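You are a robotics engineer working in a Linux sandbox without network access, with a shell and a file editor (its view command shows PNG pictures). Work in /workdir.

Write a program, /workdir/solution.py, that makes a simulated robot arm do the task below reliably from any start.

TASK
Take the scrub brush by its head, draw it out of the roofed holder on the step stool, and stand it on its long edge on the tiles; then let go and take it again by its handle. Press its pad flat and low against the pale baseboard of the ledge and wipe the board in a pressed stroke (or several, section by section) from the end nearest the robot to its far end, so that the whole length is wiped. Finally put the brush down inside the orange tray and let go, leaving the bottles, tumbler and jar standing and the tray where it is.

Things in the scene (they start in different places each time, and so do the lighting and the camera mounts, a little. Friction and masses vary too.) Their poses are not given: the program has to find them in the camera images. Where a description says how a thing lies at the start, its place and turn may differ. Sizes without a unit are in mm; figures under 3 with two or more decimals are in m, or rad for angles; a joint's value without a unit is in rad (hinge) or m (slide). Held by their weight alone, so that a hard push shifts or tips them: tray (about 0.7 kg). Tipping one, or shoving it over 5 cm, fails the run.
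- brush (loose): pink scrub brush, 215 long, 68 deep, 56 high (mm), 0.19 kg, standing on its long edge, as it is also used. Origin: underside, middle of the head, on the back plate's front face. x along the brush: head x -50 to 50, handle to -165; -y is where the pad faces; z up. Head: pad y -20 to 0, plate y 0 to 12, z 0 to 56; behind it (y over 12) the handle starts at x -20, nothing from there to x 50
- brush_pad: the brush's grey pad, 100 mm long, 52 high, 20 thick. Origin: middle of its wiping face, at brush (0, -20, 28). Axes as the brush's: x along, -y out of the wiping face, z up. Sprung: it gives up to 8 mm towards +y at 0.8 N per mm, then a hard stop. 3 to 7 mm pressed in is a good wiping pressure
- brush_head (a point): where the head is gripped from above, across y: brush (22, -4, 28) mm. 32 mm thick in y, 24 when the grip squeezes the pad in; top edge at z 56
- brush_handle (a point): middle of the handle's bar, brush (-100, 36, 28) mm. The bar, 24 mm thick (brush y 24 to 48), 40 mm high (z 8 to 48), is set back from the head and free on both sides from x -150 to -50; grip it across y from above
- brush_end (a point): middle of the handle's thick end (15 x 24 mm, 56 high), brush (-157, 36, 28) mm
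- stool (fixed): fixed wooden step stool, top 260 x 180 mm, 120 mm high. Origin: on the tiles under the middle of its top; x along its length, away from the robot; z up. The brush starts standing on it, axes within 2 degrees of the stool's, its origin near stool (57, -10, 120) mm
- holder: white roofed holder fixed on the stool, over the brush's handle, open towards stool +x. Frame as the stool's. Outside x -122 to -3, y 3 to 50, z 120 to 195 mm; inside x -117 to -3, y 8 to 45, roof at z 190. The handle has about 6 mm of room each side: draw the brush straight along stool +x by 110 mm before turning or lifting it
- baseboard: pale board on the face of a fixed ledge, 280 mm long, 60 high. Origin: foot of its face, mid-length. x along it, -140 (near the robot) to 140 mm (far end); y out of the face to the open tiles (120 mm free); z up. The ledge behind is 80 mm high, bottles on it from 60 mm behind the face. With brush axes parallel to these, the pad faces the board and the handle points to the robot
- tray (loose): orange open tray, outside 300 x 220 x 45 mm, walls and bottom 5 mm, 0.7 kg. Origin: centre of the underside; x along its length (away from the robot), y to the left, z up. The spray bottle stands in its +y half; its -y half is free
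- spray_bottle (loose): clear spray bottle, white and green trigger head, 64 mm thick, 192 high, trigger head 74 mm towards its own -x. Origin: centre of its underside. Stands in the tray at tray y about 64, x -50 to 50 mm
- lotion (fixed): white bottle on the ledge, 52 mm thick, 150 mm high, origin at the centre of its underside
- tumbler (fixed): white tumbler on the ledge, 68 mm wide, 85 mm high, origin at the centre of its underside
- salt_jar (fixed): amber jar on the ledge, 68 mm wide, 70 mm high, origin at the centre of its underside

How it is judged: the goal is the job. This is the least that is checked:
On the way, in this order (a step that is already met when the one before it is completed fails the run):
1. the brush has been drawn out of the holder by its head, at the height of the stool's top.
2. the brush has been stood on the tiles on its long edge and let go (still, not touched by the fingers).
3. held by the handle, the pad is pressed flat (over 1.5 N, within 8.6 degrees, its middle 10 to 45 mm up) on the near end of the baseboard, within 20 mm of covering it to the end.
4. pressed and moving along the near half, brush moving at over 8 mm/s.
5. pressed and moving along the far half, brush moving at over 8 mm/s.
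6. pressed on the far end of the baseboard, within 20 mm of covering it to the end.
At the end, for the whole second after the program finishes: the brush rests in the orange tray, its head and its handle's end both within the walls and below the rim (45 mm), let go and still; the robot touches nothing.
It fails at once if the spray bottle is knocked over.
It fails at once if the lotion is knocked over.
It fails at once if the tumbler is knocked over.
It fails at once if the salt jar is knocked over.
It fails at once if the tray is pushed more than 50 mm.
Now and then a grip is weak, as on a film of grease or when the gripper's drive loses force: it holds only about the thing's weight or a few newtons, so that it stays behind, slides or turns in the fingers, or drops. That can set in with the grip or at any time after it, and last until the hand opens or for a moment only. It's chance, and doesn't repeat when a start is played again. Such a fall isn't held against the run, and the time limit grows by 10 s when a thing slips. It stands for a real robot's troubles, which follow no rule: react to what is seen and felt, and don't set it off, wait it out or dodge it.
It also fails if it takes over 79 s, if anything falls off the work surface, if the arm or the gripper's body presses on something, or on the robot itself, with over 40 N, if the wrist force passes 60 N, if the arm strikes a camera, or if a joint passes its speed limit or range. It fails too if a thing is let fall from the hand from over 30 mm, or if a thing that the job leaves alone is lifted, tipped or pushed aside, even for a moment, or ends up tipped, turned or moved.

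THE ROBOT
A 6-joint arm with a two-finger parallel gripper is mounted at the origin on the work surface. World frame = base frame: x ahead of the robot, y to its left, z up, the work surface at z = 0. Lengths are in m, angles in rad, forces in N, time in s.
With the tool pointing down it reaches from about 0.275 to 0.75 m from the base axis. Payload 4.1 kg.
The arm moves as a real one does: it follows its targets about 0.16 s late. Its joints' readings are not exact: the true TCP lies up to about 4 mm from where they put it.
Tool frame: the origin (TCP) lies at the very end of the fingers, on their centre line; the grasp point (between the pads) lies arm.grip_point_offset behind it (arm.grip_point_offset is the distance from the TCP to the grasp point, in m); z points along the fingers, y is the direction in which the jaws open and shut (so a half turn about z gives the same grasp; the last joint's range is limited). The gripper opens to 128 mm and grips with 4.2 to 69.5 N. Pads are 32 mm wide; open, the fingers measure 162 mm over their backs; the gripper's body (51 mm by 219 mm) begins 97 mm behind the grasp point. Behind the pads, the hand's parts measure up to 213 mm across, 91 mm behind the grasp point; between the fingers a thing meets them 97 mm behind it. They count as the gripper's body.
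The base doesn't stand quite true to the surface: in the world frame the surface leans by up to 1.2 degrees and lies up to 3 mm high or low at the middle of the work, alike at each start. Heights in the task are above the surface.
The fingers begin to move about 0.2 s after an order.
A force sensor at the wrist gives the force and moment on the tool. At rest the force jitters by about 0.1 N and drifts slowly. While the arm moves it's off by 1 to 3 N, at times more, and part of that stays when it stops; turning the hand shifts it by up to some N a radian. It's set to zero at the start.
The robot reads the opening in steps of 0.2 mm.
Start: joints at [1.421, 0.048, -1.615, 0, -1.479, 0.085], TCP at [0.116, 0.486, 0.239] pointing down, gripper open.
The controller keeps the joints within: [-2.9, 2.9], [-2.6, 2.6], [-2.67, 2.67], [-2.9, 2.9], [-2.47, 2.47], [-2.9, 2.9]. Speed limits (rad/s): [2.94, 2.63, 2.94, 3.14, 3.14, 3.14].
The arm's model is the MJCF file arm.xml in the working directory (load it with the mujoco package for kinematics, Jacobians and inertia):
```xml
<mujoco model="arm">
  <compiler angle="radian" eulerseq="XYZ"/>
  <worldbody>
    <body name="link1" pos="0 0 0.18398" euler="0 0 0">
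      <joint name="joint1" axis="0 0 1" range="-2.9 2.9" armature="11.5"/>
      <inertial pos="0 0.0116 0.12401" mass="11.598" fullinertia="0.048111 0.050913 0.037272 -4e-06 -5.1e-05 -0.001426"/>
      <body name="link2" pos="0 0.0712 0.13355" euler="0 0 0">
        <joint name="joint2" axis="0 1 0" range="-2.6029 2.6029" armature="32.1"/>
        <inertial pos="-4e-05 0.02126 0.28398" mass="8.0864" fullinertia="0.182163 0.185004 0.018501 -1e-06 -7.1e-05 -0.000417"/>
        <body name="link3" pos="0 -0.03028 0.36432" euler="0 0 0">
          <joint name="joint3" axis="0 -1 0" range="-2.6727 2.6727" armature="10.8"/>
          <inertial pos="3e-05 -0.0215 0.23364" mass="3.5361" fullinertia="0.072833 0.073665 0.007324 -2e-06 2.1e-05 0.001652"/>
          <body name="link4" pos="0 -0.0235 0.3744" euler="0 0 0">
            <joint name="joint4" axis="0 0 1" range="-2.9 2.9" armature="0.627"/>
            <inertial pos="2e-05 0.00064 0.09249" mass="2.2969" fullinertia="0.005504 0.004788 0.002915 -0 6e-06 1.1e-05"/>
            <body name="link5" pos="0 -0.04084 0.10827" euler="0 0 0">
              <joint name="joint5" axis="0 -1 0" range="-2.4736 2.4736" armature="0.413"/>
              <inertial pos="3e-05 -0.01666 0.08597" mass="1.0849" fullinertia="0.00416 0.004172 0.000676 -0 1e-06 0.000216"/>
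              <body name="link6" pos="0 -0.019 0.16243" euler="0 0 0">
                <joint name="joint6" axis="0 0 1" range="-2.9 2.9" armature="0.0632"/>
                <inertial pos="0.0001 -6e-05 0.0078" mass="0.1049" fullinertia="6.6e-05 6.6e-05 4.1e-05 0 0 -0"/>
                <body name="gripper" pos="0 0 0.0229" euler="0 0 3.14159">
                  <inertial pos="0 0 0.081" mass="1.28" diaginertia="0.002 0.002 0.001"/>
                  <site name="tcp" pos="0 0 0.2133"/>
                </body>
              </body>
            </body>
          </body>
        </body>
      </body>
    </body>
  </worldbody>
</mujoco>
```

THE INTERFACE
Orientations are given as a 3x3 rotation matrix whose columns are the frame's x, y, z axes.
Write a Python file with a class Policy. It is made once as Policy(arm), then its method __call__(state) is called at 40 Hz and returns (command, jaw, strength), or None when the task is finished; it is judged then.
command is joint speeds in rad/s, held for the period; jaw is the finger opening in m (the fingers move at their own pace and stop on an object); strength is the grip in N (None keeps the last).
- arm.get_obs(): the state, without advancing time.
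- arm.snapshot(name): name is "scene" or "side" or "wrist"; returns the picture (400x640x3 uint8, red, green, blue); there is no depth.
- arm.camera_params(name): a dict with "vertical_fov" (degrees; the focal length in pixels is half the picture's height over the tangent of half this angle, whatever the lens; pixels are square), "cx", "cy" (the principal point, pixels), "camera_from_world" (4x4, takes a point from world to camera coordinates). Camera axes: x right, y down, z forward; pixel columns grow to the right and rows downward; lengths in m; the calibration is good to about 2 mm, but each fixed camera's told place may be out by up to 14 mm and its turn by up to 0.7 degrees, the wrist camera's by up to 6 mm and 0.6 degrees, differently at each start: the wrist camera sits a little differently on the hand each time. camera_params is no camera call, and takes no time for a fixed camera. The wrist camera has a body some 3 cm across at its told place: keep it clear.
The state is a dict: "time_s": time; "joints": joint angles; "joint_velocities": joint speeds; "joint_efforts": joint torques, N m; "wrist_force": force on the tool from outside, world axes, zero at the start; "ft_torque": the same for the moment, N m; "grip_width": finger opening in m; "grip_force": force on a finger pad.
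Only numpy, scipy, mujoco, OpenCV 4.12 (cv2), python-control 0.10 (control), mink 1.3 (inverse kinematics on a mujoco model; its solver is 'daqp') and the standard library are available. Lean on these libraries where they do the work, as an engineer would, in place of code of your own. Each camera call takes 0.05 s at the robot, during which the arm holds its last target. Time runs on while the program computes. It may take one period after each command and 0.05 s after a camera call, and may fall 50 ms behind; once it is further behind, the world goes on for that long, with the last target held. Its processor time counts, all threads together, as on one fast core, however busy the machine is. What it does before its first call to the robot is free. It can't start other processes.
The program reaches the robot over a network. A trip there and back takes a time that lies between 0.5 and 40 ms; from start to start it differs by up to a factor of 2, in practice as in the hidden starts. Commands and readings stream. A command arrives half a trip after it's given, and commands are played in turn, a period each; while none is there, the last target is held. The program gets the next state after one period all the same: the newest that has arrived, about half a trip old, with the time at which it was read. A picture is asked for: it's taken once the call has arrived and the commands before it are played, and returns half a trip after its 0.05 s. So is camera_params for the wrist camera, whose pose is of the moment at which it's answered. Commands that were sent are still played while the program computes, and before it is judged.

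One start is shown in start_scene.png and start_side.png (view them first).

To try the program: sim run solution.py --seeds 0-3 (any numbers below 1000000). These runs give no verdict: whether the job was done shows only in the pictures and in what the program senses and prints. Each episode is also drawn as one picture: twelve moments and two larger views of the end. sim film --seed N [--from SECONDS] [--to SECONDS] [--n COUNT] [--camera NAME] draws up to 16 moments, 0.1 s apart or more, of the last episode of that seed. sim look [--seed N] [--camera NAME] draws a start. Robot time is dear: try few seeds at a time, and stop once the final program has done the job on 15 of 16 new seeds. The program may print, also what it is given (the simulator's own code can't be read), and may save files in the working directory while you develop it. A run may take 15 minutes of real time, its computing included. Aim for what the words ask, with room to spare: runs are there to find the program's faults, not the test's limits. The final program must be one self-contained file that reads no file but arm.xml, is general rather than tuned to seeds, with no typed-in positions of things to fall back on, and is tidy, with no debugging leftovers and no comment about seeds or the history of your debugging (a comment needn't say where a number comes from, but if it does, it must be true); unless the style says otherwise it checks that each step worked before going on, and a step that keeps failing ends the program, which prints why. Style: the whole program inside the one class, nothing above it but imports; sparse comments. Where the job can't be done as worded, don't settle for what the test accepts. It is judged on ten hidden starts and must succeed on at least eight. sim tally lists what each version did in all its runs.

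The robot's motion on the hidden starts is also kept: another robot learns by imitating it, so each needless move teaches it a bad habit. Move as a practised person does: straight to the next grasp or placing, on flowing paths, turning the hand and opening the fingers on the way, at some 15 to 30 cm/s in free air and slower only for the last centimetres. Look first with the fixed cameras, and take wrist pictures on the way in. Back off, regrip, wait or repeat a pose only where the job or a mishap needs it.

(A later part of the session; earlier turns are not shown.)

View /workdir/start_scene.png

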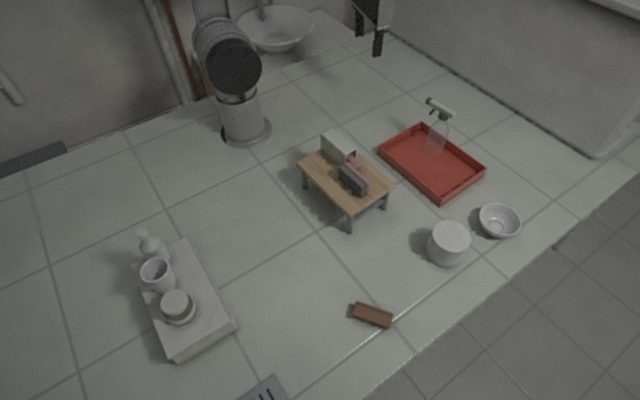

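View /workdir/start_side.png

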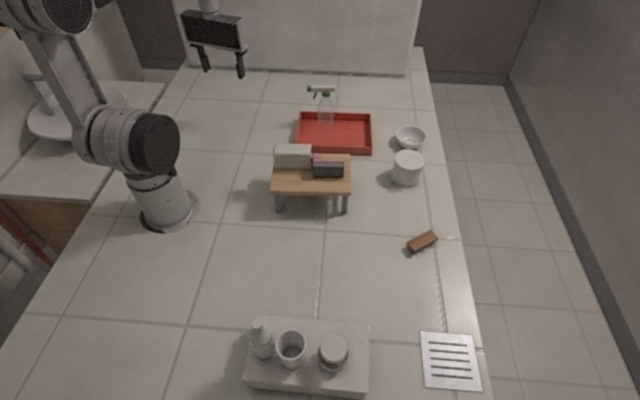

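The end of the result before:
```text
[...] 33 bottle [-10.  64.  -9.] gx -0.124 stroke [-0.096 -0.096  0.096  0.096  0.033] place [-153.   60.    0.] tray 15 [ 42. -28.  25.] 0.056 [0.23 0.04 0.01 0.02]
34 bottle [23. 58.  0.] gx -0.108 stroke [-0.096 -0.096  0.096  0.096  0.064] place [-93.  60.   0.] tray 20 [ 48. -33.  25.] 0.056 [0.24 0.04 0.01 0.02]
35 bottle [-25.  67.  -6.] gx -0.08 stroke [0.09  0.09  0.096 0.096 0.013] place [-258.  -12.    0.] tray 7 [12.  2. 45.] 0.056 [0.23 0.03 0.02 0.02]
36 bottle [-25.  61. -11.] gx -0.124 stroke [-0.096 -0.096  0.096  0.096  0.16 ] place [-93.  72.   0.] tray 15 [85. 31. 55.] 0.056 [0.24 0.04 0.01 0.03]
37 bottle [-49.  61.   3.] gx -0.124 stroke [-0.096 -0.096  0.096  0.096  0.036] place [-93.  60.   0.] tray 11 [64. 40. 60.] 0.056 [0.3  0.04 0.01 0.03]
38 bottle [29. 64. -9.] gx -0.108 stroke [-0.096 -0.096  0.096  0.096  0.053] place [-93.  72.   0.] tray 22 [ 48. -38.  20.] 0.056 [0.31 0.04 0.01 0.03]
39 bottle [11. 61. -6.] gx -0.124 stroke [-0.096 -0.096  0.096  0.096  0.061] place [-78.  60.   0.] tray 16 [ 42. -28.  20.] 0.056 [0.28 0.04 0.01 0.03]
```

```bash
cd /workdir && sim run solution.py --seeds 100-103
```

```text
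seed 100: ran (28.47 s, 0.68 s of it while the program computed)
  peaks (forces smoothed over 0.04 s; joint_speed as a share of its limit): {'wrist_N': 5.71, 'joint_speed': 0.29}
  printed:
    At 14.2 s the grip has gone weak.
    Done.
seed 101: ran (24.88 s, 0.49 s of it while the program computed)
  peaks (forces smoothed over 0.04 s; joint_speed as a share of its limit): {'wrist_N': 14.94, 'joint_speed': 0.37}
  printed:
    Done.
seed 102: ran (19.57 s, 0.43 s of it while the program computed)
  peaks (forces smoothed over 0.04 s; joint_speed as a share of its limit): {'wrist_N': 9.57, 'joint_speed': 0.34}
  printed:
    Stopped: the stool stands too close to the board, and none of it was wiped.
seed 103: ran (24.17 s, 0.52 s of it while the program computed)
  peaks (forces smoothed over 0.04 s; joint_speed as a share of its limit): {'wrist_N': 8.6, 'joint_speed': 0.26}
  printed:
    Done.
seed 100 drawn, picture: /workdir/pics/film_71_100.png
seed 101 drawn, picture: /workdir/pics/film_71_101.png
seed 102 drawn, picture: /workdir/pics/film_71_102.png
seed 103 drawn, picture: /workdir/pics/film_71_103.png
4 run
```

View /workdir/pics/film_71_102.png

View /workdir/pics/film_71_100.png

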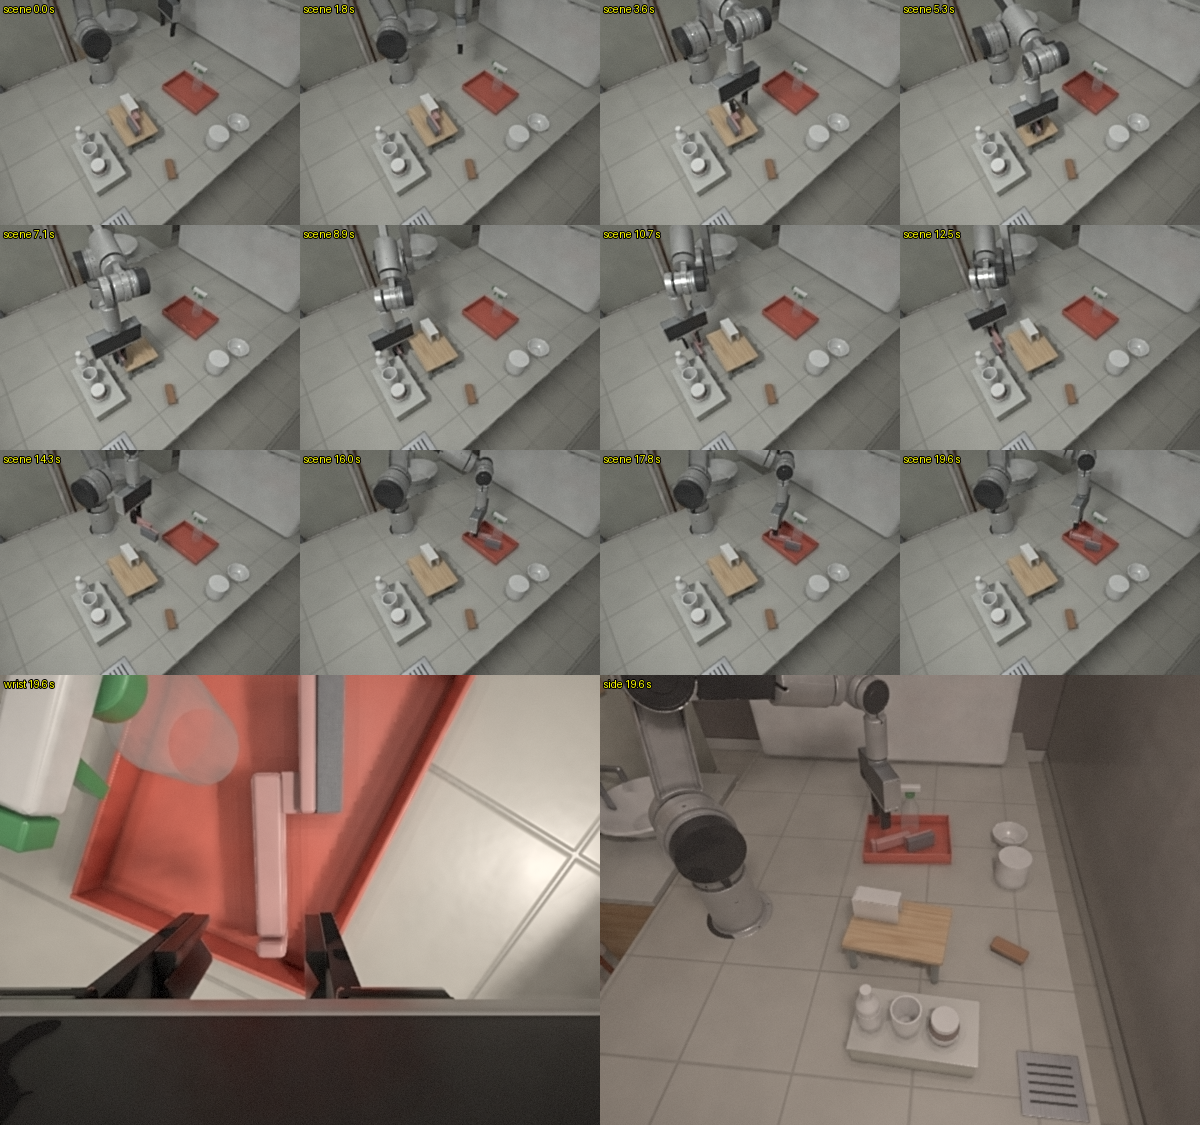

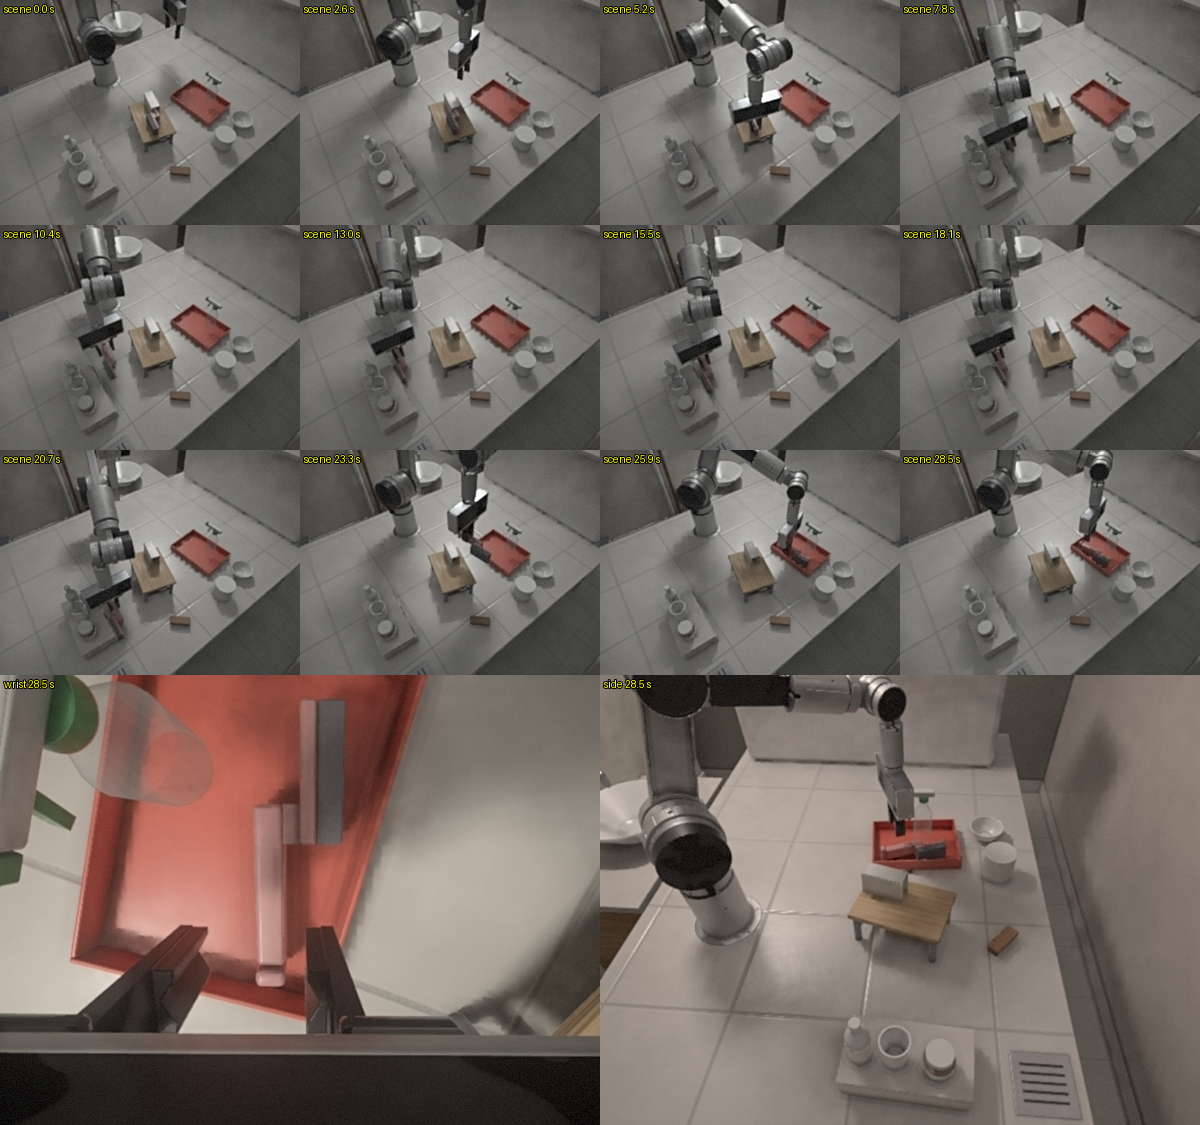

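```bash
cd /workdir && cat offline.py t14.py; ls *.py; grep -l "Monte\|rng" *.py
```

```text
from common import *
import time,sys
from solution import Policy
class Arm:
    "replays one start and follows the commands exactly, for checking plans"
    grip_point_offset=.0115
    def __init__(s,D): s.D=D; s.st=dict(D['st'])
    def snapshot(s,n): s.st=dict(s.st,time_s=s.st['time_s']+.08); return s.D[n][0]
    def camera_params(s,n): return s.D[n][1]
    def get_obs(s): return s.st
def mm(p,T): n=p.numbers(T); return np.r_[n[:3]*1000,np.degrees(n[3:])].round(0)
def start(D):
    p=Policy(Arm(D)); p.sense(D['st']); p.joints.update(D['st']['joints']); p.halt(p.hand); p.survey(); return p
if __name__=='__main__':
  for k in range(40):
    t=time.time(); p=start(load(k)); t1=time.time(); p.handle=p.choose_handle(); t2=time.time(); pl=p.free_place(p.head_grasp().pose,.024); t3=time.time()
    r,T=p.tray_place(p.handle.pose)
    print(k,'bottle',mm(p,p.local['bottle'])[[0,1,3]],'gx',p.handle.pose[0,3],'stroke',np.round(p.free_stroke(p.handle.pose),3),'place',mm(p,pl)[[0,1,3]],'tray',round(r*1000),mm(p,T)[[0,1,3]],p.opening(p.head_grasp()),np.diff([t,t1,t2,t3,time.time()]).round(2))
from t13 import *
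p,raw=replay(18,-1); p.grasp=None; p.parent['brush']='floor'; p.find_brush(); print(mm(p,p.local['brush']))
for g,att,tip,level in p.moves():
    lane=p.world('brush')@g.pose@p.shifted(np.eye(4),zs=(0,.025,.05))
    if lane[0,2,2]>level:
        w=lane[0,:3,3]+.4*lane[0,:3,2]; print(att,tip,g.width,mm(p,lane[0]),p.reachable(lane,.83),np.hypot(*w[:2]).round(3),(w[:2]/np.hypot(*w[:2])@lane[0,:2,:3]).round(2),p.clearance(lane,min(.127,g.width+.022),None,p.SCENERY+('floor',)).round(3))
common.py
dev.py
e30.py
e31.py
ed.py
hooks.py
offline.py
p2.py
part_vision.py
plot.py
probe.py
probe2.py
solution.py
stats.py
t1.py
t10.py
t11.py
t12.py
t13.py
t14.py
t15.py
t2.py
t3.py
t4.py
t5.py
t6.py
t7.py
t8.py
t9.py
t12.py
```

```bash
cd /workdir && cat t12.py; cat probe.py | head -30; cat > t16.py <<'EOF'
from offline import *
import pickle
L=[]
for k in range(40):
    p=start(load(k)); T=np.linalg.inv(p.local['ledge'])@p.local['stool']
    c=p.apply(T,[(-.13,-.09,0),(.13,-.09,0)])*1000
    L.append([p.local[n] for n in ('stool','ledge','tray','bottle')])
    print(k,'stool',mm(p,p.local['stool'])[[0,1,3]],'ledge',mm(p,p.local['ledge'])[[0,1,3]],'near',c[0,:2].round(),'far',c[1,:2].round(), '<<<' if c[:,1].min()<125 else '')
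pickle.dump(L,open('data/layouts.pkl','wb'))
EOF
OMP_NUM_THREADS=1 python t16.py
```

```text
from offline import *
A=np.array([np.r_[mm(p,p.local['stool'])[[0,1,3]],mm(p,p.local['ledge'])[[0,1,3]]] for p in (start(load(k)) for k in range(40))]); print(A.min(0),A.max(0),A.mean(0),A.std(0))
p=Policy(None); rng=np.random.default_rng(0); p.local['tray']=p.pose(.5,.7)
xs=np.linspace(-.096,.096,65); C=dict(full=0,near=0,sect=0,regrip=0,none=0); N=0
while N<3000:
    p.local['stool']=p.pose(rng.uniform(.445,.585),rng.uniform(-.095,.16),0,rng.uniform(-.33,.3)); p.local['ledge']=p.pose(rng.uniform(.5,.62),rng.uniform(-.35,-.21),0,rng.uniform(-.15,.15))
    if p.gaps(p.local['stool'][None],[(-130,130,-90,90,0,120)],('ledge',))[0]<.012: continue
    N+=1; B=p.world('ledge')@p.shifted(p.on_board(0,.0068),xs)
    F=[p.clearance(B@p.handle_grasp(g).pose,.024,p.handle_grasp(g).pose,('stool',))>0 for g in(-.07,-.08,-.108,-.124,-.132)]
    cov=lambda f:f[0] and f[-1] and np.diff(xs[f]).max()<.1
    C['full' if any(f.all() for f in F) else 'near' if any(f[abs(xs)<.075].all() for f in F) else 'sect' if any(cov(f) for f in F) else 'regrip' if cov(np.any(F,0)) else 'none']+=1
print({k:v/N for k,v in C.items()})
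import numpy as np, pickle, time, os
class Policy:
    def __init__(s, arm):
        s.arm=arm
    def __call__(s, st):
        a=s.arm
        d={'st':st}
        for n in ('scene','side','wrist'):
            d[n]=(a.snapshot(n),a.camera_params(n))
        k=len([f for f in os.listdir('data') if f.startswith('p')])
        pickle.dump(d,open(f'data/p{k}.pkl','wb'))
        if k==0:
            print(st, a.grip_point_offset, [x for x in dir(a) if x[0]!='_'])
            for n in ('scene','side','wrist'): print(d[n][1])
        print(k,a.get_obs()['time_s'])
        return None
0 stool [513. -91. -17.] ledge [ 590. -230.   -9.] near [-239.   55.] far [18. 18.] <<<
1 stool [565.  45.  15.] ledge [ 620. -275.    0.] near [-155.  200.] far [ 97. 267.] 
2 stool [519. -17. -15.] ledge [ 555. -274.   -6.] near [-205.  183.] far [ 52. 144.] 
3 stool [477. -17.   3.] ledge [ 577. -337.    0.] near [-225.  225.] far [ 35. 235.] 
4 stool [564.  37.  -7.] ledge [ 543. -230.   -4.] near [-134.  186.] far [126. 172.] 
5 stool [483.  76. -15.] ledge [ 602. -251.   -0.] near [-269.  271.] far [-17. 207.] 
6 stool [515. -76.  -4.] ledge [ 564. -313.    6.] near [-168.  176.] far [ 88. 130.] 
7 stool [527. -24.   9.] ledge [ 594. -256.   -4.] near [-190.  108.] far [ 63. 169.] <<<
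8 stool [515. 108. -10.] ledge [ 555. -348.   -4.] near [-208.  376.] far [ 51. 350.] 
9 stool [536.  22.  10.] ledge [ 526. -320.   -7.] near [-131.  217.] far [118. 292.] 
10 stool [511. -62. -12.] ledge [ 499. -214.   -3.] near [-139.   84.] far [117.  42.] <<<
11 stool [464.  14. -16.] ledge [ 564. -272.    1.] near [-248.  239.] far [  1. 163.] 
12 stool [447. 126. -11.] ledge [ 566. -239.    1.] near [-259.  306.] far [ -5. 251.] 
13 stool [509. -71.  -9.] ledge [ 551. -317.    5.] near [-167.  193.] far [ 86. 129.] 
14 stool [531. -37.  12.] ledge [ 581. -246.   -7.] near [-168.   73.] far [ 78. 158.] <<<
15 stool [471. 160. -17.] ledge [ 528. -210.    5.] near [-176.  339.] far [ 65. 241.] 
16 stool [509. -48.  -5.] ledge [ 561. -275.    2.] near [-184.  153.] far [ 74. 123.] <<<
17 stool [493.  79.  -6.] ledge [ 523. -281.    4.] near [-150.  293.] far [106. 252.] 
18 stool [530.  92. -15.] ledge [ 583. -266.    4.] near [-181.  318.] far [ 65. 234.] 
19 stool [527.  33. -15.] ledge [ 572. -231.   -1.] near [-197.  208.] far [ 55. 144.] 
20 stool [474. 104.   1.] ledge [ 555. -324.   -4.] near [-232.  321.] far [ 27. 344.] 
21 stool [511.   0. -14.] ledge [ 596. -239.    3.] near [-224.  196.] far [ 25. 118.] <<<
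22 stool [558.  82. -13.] ledge [ 594. -244.   -2.] near [-194.  260.] far [ 61. 211.] 
23 stool [582.  36.   4.] ledge [ 566. -259.   -8.] near [-133.  178.] far [121. 233.] 
24 stool [447. 117.   0.] ledge [ 550. -242.   -1.] near [-237.  263.] far [ 22. 271.] 
25 stool [480. -24.  -5.] ledge [ 543. -310.    7.] near [-176.  231.] far [ 78. 177.] 
26 stool [499. 133.   7.] ledge [ 540. -291.   -2.] near [-172.  311.] far [ 84. 355.] 
27 stool [574. 124.  -7.] ledge [ 567. -232.   -6.] near [-160.  267.] far [100. 261.] 
28 stool [571. -51. -17.] ledge [ 580. -256.    5.] near [-144.  170.] far [97. 73.] <<<
29 stool [568.  -7.   3.] ledge [ 612. -232.    2.] near [-164.  137.] far [ 96. 138.] 
30 stool [501. -53.  -9.] ledge [ 569. -255.    2.] near [-206.  138.] far [50. 93.] <<<
31 stool [509. 105.  -1.] ledge [ 548. -328.    8.] near [-118.  367.] far [138. 323.] 
32 stool [455.  82.  -6.] ledge [ 525. -280.    1.] near [-205.  289.] far [ 53. 258.] 
33 stool [485.  56.  -9.] ledge [ 541. -239.   -8.] near [-229.  195.] far [ 31. 192.] 
34 stool [456.  56.   5.] ledge [ 553. -257.    3.] near [-207.  223.] far [ 53. 231.] 
35 stool [485. -79.  15.] ledge [ 589. -244.   -6.] near [-210.   23.] far [ 33. 117.] <<<
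36 stool [472. 103.  -4.] ledge [ 509. -310.   -2.] near [-183.  327.] far [ 77. 316.] 
37 stool [608.  16.   6.] ledge [ 598. -277.    3.] near [-97. 195.] far [163. 209.] 
38 stool [504.  85.  -7.] ledge [ 603. -232.    3.] near [-228.  255.] far [ 28. 210.] 
39 stool [495.  71.   4.] ledge [ 576. -277.   -8.] near [-236.  220.] far [ 19. 271.]
```

```bash
cd /workdir && cat > t17.py <<'EOF'
from offline import *
import collections
p=Policy(None); rng=np.random.default_rng(0); p.local['tray']=p.pose(.5,.7)
xs=np.linspace(-.096,.096,33); C=collections.Counter(); N=0
flip=p.pose(z=.028)@p.pose(pitch=np.pi)@p.pose(z=-.028)
while N<5000:
    p.local['stool']=p.pose(rng.uniform(.445,.6),rng.uniform(-.095,.16),0,rng.uniform(-.31,.29)); p.local['ledge']=p.pose(rng.uniform(.5,.62),rng.uniform(-.35,-.21),0,rng.uniform(-.15,.15))
    if p.gaps(p.local['stool'][None],[(-130,130,-90,90,0,120)],('ledge',))[0]<.012: continue
    N+=1; B=p.world('ledge')@p.shifted(p.on_board(0,.0068),xs)
    F=[p.clearance(B@p.handle_grasp(g).pose,.024,p.handle_grasp(g).pose,('stool',))>0 for g in(-.08,-.108,-.124)]
    if any(f.all() for f in F): C['full']+=1; continue
    G=[p.clearance(B@flip@p.handle_grasp(g).pose,.024,p.handle_grasp(g).pose,('stool',))>0 for g in()]
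    G=[]
    for g in(-.08,-.108,-.124):
        gr=p.handle_grasp(g,'inverted').pose; G.append(p.clearance(B@flip@gr,.024,gr,('stool',))>.001)
    cov=lambda f:f[0] and f[-1] and np.diff(xs[f]).max()<.1
    C['inverted' if any(f.all() for f in G) else 'sect' if cov(np.any(F,0)) else 'both' if cov(np.any(F+G,0)) else 'none']+=1
print({k:v/N for k,v in C.items()})
EOF
OMP_NUM_THREADS=1 python t17.py
```

```bash
cd /workdir && sim run solution.py --seeds 104-107
```

```text
{'full': 0.939, 'none': 0.02, 'inverted': 0.0204, 'both': 0.0202, 'sect': 0.0004}
```

```text
seed 104: ran (24.62 s, 0.53 s of it while the program computed)
  peaks (forces smoothed over 0.04 s; joint_speed as a share of its limit): {'wrist_N': 17.28, 'joint_speed': 0.28}
  printed:
    Done.
seed 105: ran (25.59 s, 0.58 s of it while the program computed)
  peaks (forces smoothed over 0.04 s; joint_speed as a share of its limit): {'wrist_N': 13.94, 'joint_speed': 0.24}
  printed:
    Done.
seed 106: ran (24.89 s, 0.51 s of it while the program computed)
  peaks (forces smoothed over 0.04 s; joint_speed as a share of its limit): {'wrist_N': 11.93, 'joint_speed': 0.36}
  printed:
    Done.
seed 107: ran (25.31 s, 0.51 s of it while the program computed)
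  peaks (forces smoothed over 0.04 s; joint_speed as a share of its limit): {'wrist_N': 15.05, 'joint_speed': 0.29}
  printed:
    Done.
seed 104 drawn, picture: /workdir/pics/film_75_104.png
seed 105 drawn, picture: /workdir/pics/film_75_105.png
seed 106 drawn, picture: /workdir/pics/film_75_106.png
seed 107 drawn, picture: /workdir/pics/film_75_107.png
4 run
```

View /workdir/pics/film_75_104.png

```bash
cd /workdir && sim film --seed 105 --from 12 --to 19.5 --n 12 --camera wrist; sim run solution.py --seeds 108-111
```

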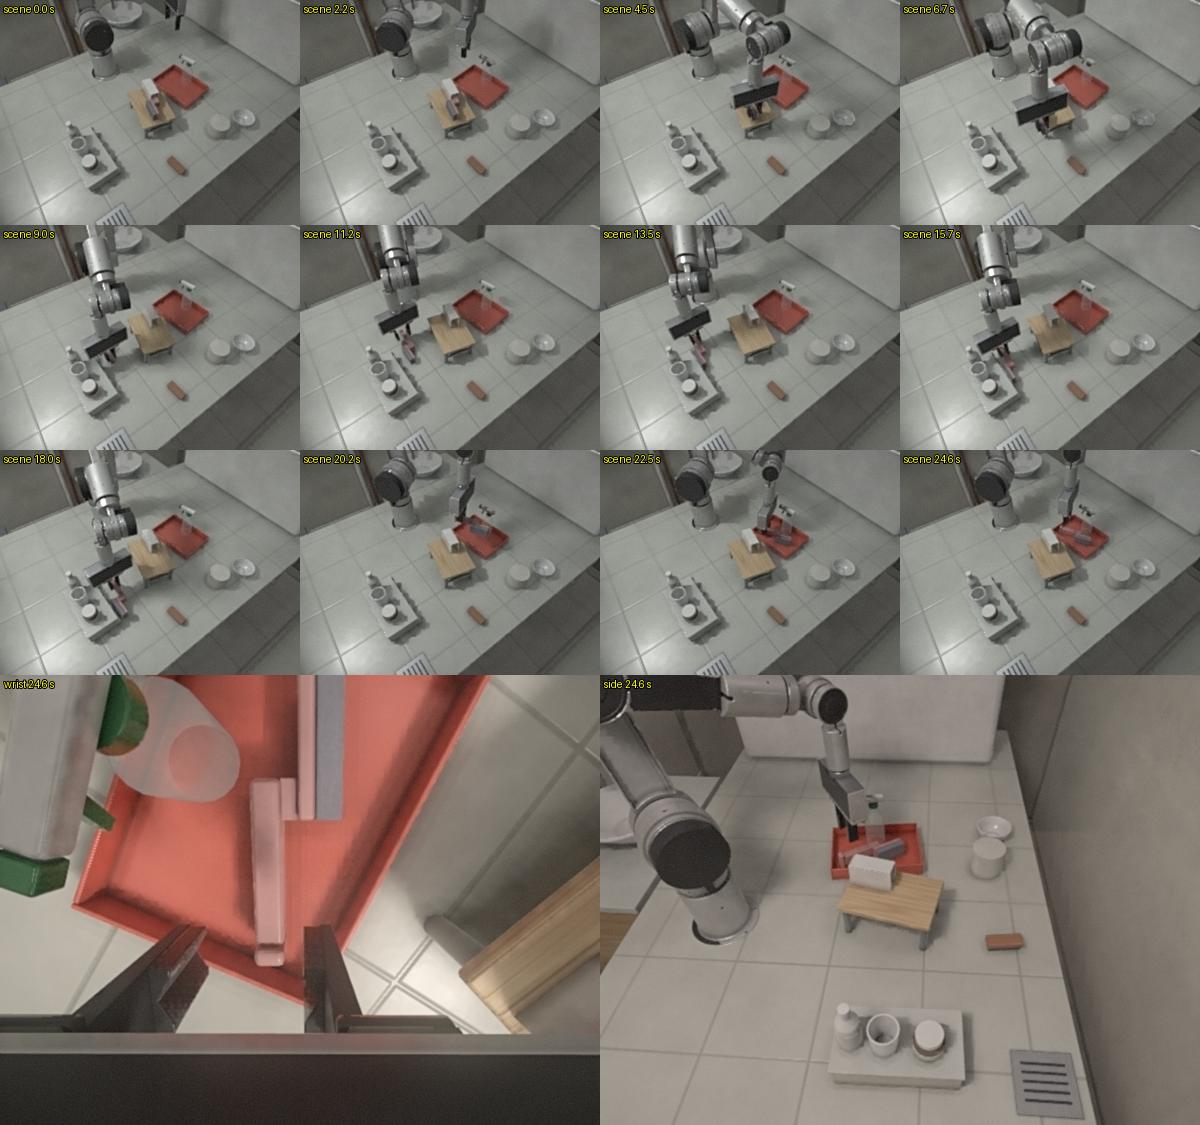

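```text
picture: /workdir/pics/part_4_105.png
seed 108: ran (25.25 s, 0.5 s of it while the program computed)
  peaks (forces smoothed over 0.04 s; joint_speed as a share of its limit): {'wrist_N': 16.73, 'joint_speed': 0.3}
  printed:
    Done.
seed 109: ran (27.15 s, 0.72 s of it while the program computed)
  peaks (forces smoothed over 0.04 s; joint_speed as a share of its limit): {'wrist_N': 37.89, 'joint_speed': 0.27}
  printed:
    At 14.6 s the pad is not pressing as it should.
    At 23.9 s the pad has not met the board.
    Stopped: the hand has run into something.
seed 110: ran (24.84 s, 0.52 s of it while the program computed)
  peaks (forces smoothed over 0.04 s; joint_speed as a share of its limit): {'wrist_N': 10.57, 'joint_speed': 0.36}
  printed:
    Done.
seed 111: ran (24.46 s, 0.47 s of it while the program computed)
  peaks (forces smoothed over 0.04 s; joint_speed as a share of its limit): {'wrist_N': 14.9, 'joint_speed': 0.27}
  printed:
    Done.
seed 108 drawn, picture: /workdir/pics/film_79_108.png
seed 109 drawn, picture: /workdir/pics/film_79_109.png
seed 110 drawn, picture: /workdir/pics/film_79_110.png
seed 111 drawn, picture: /workdir/pics/film_79_111.png
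4 run
```

View /workdir/pics/film_79_109.png

View /workdir/pics/part_4_105.png

```bash
cd /workdir && sim film --seed 109 --from 12 --to 27 --n 16 --camera wrist
```

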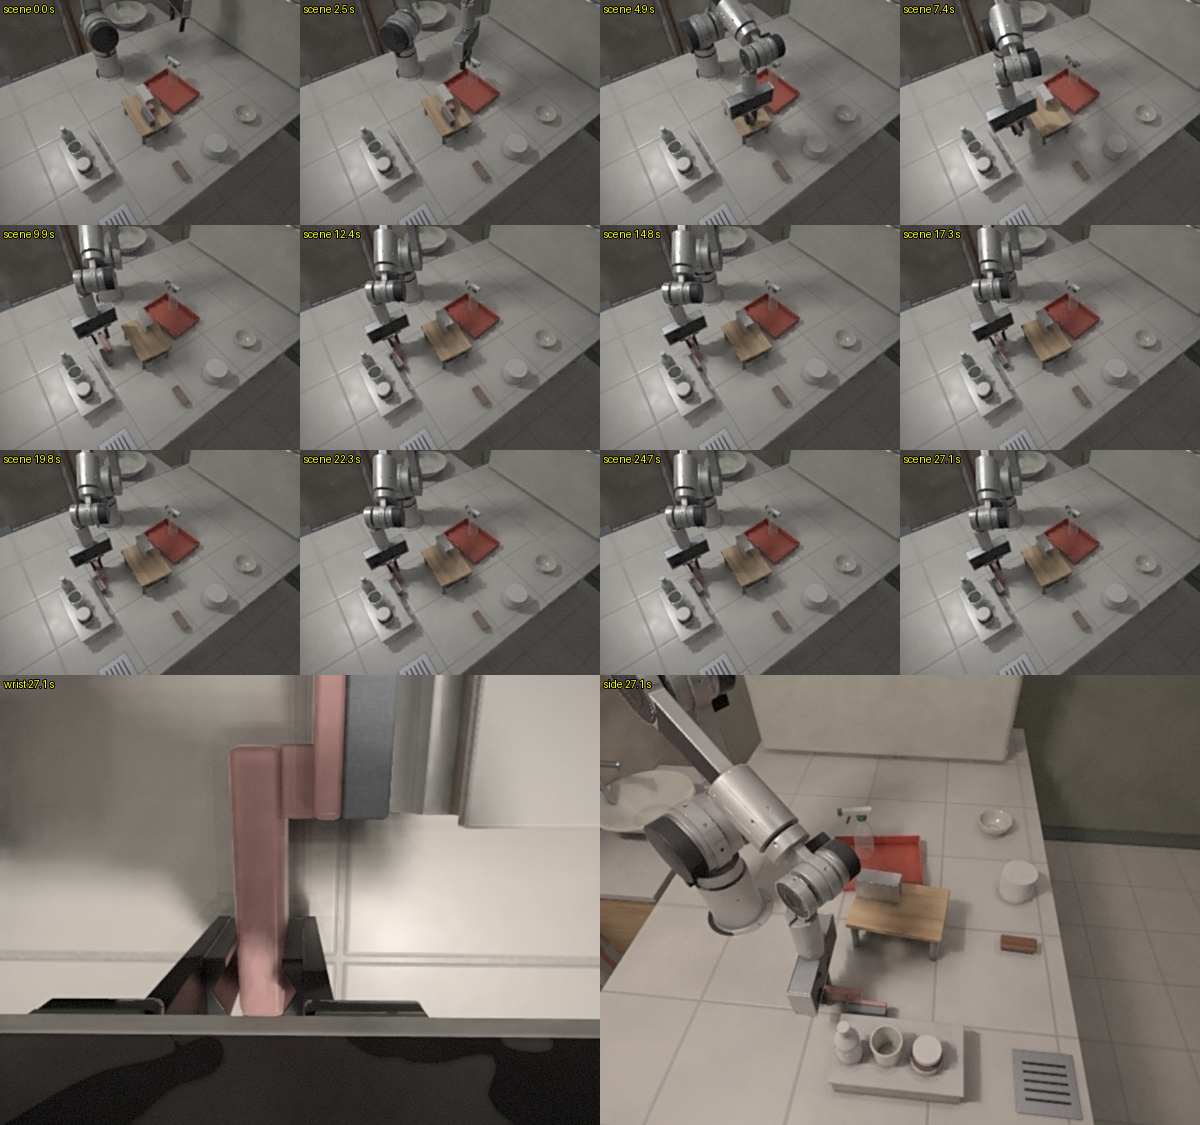

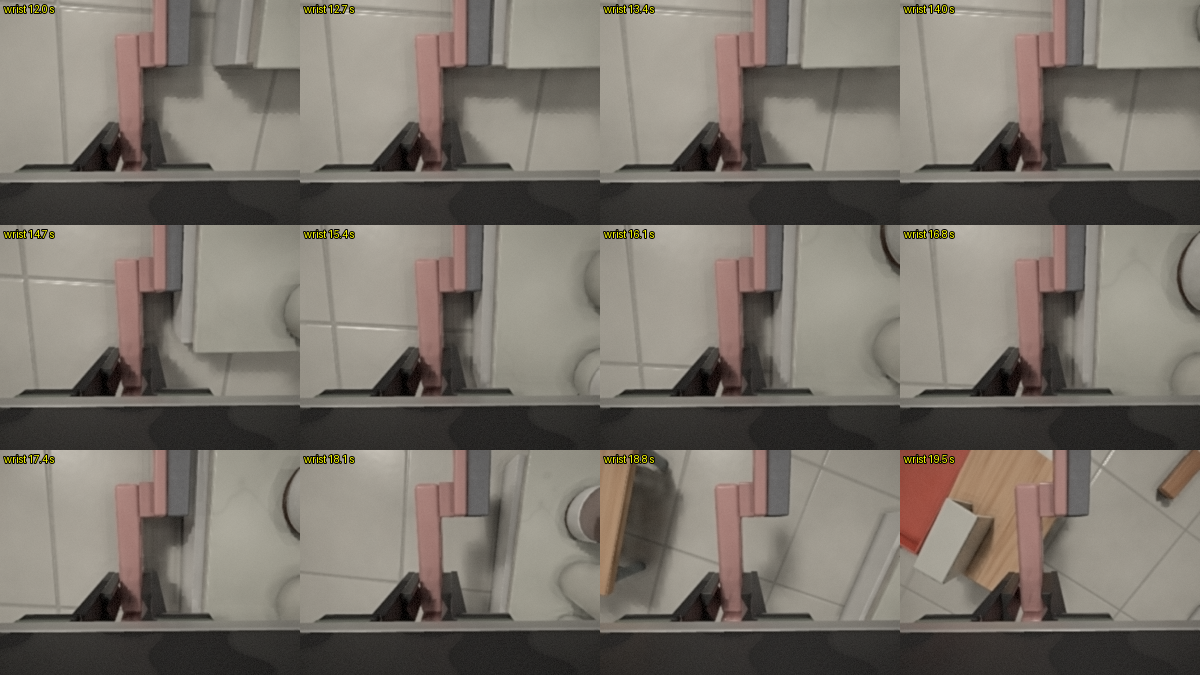

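```text
picture: /workdir/pics/part_5_109.png
```

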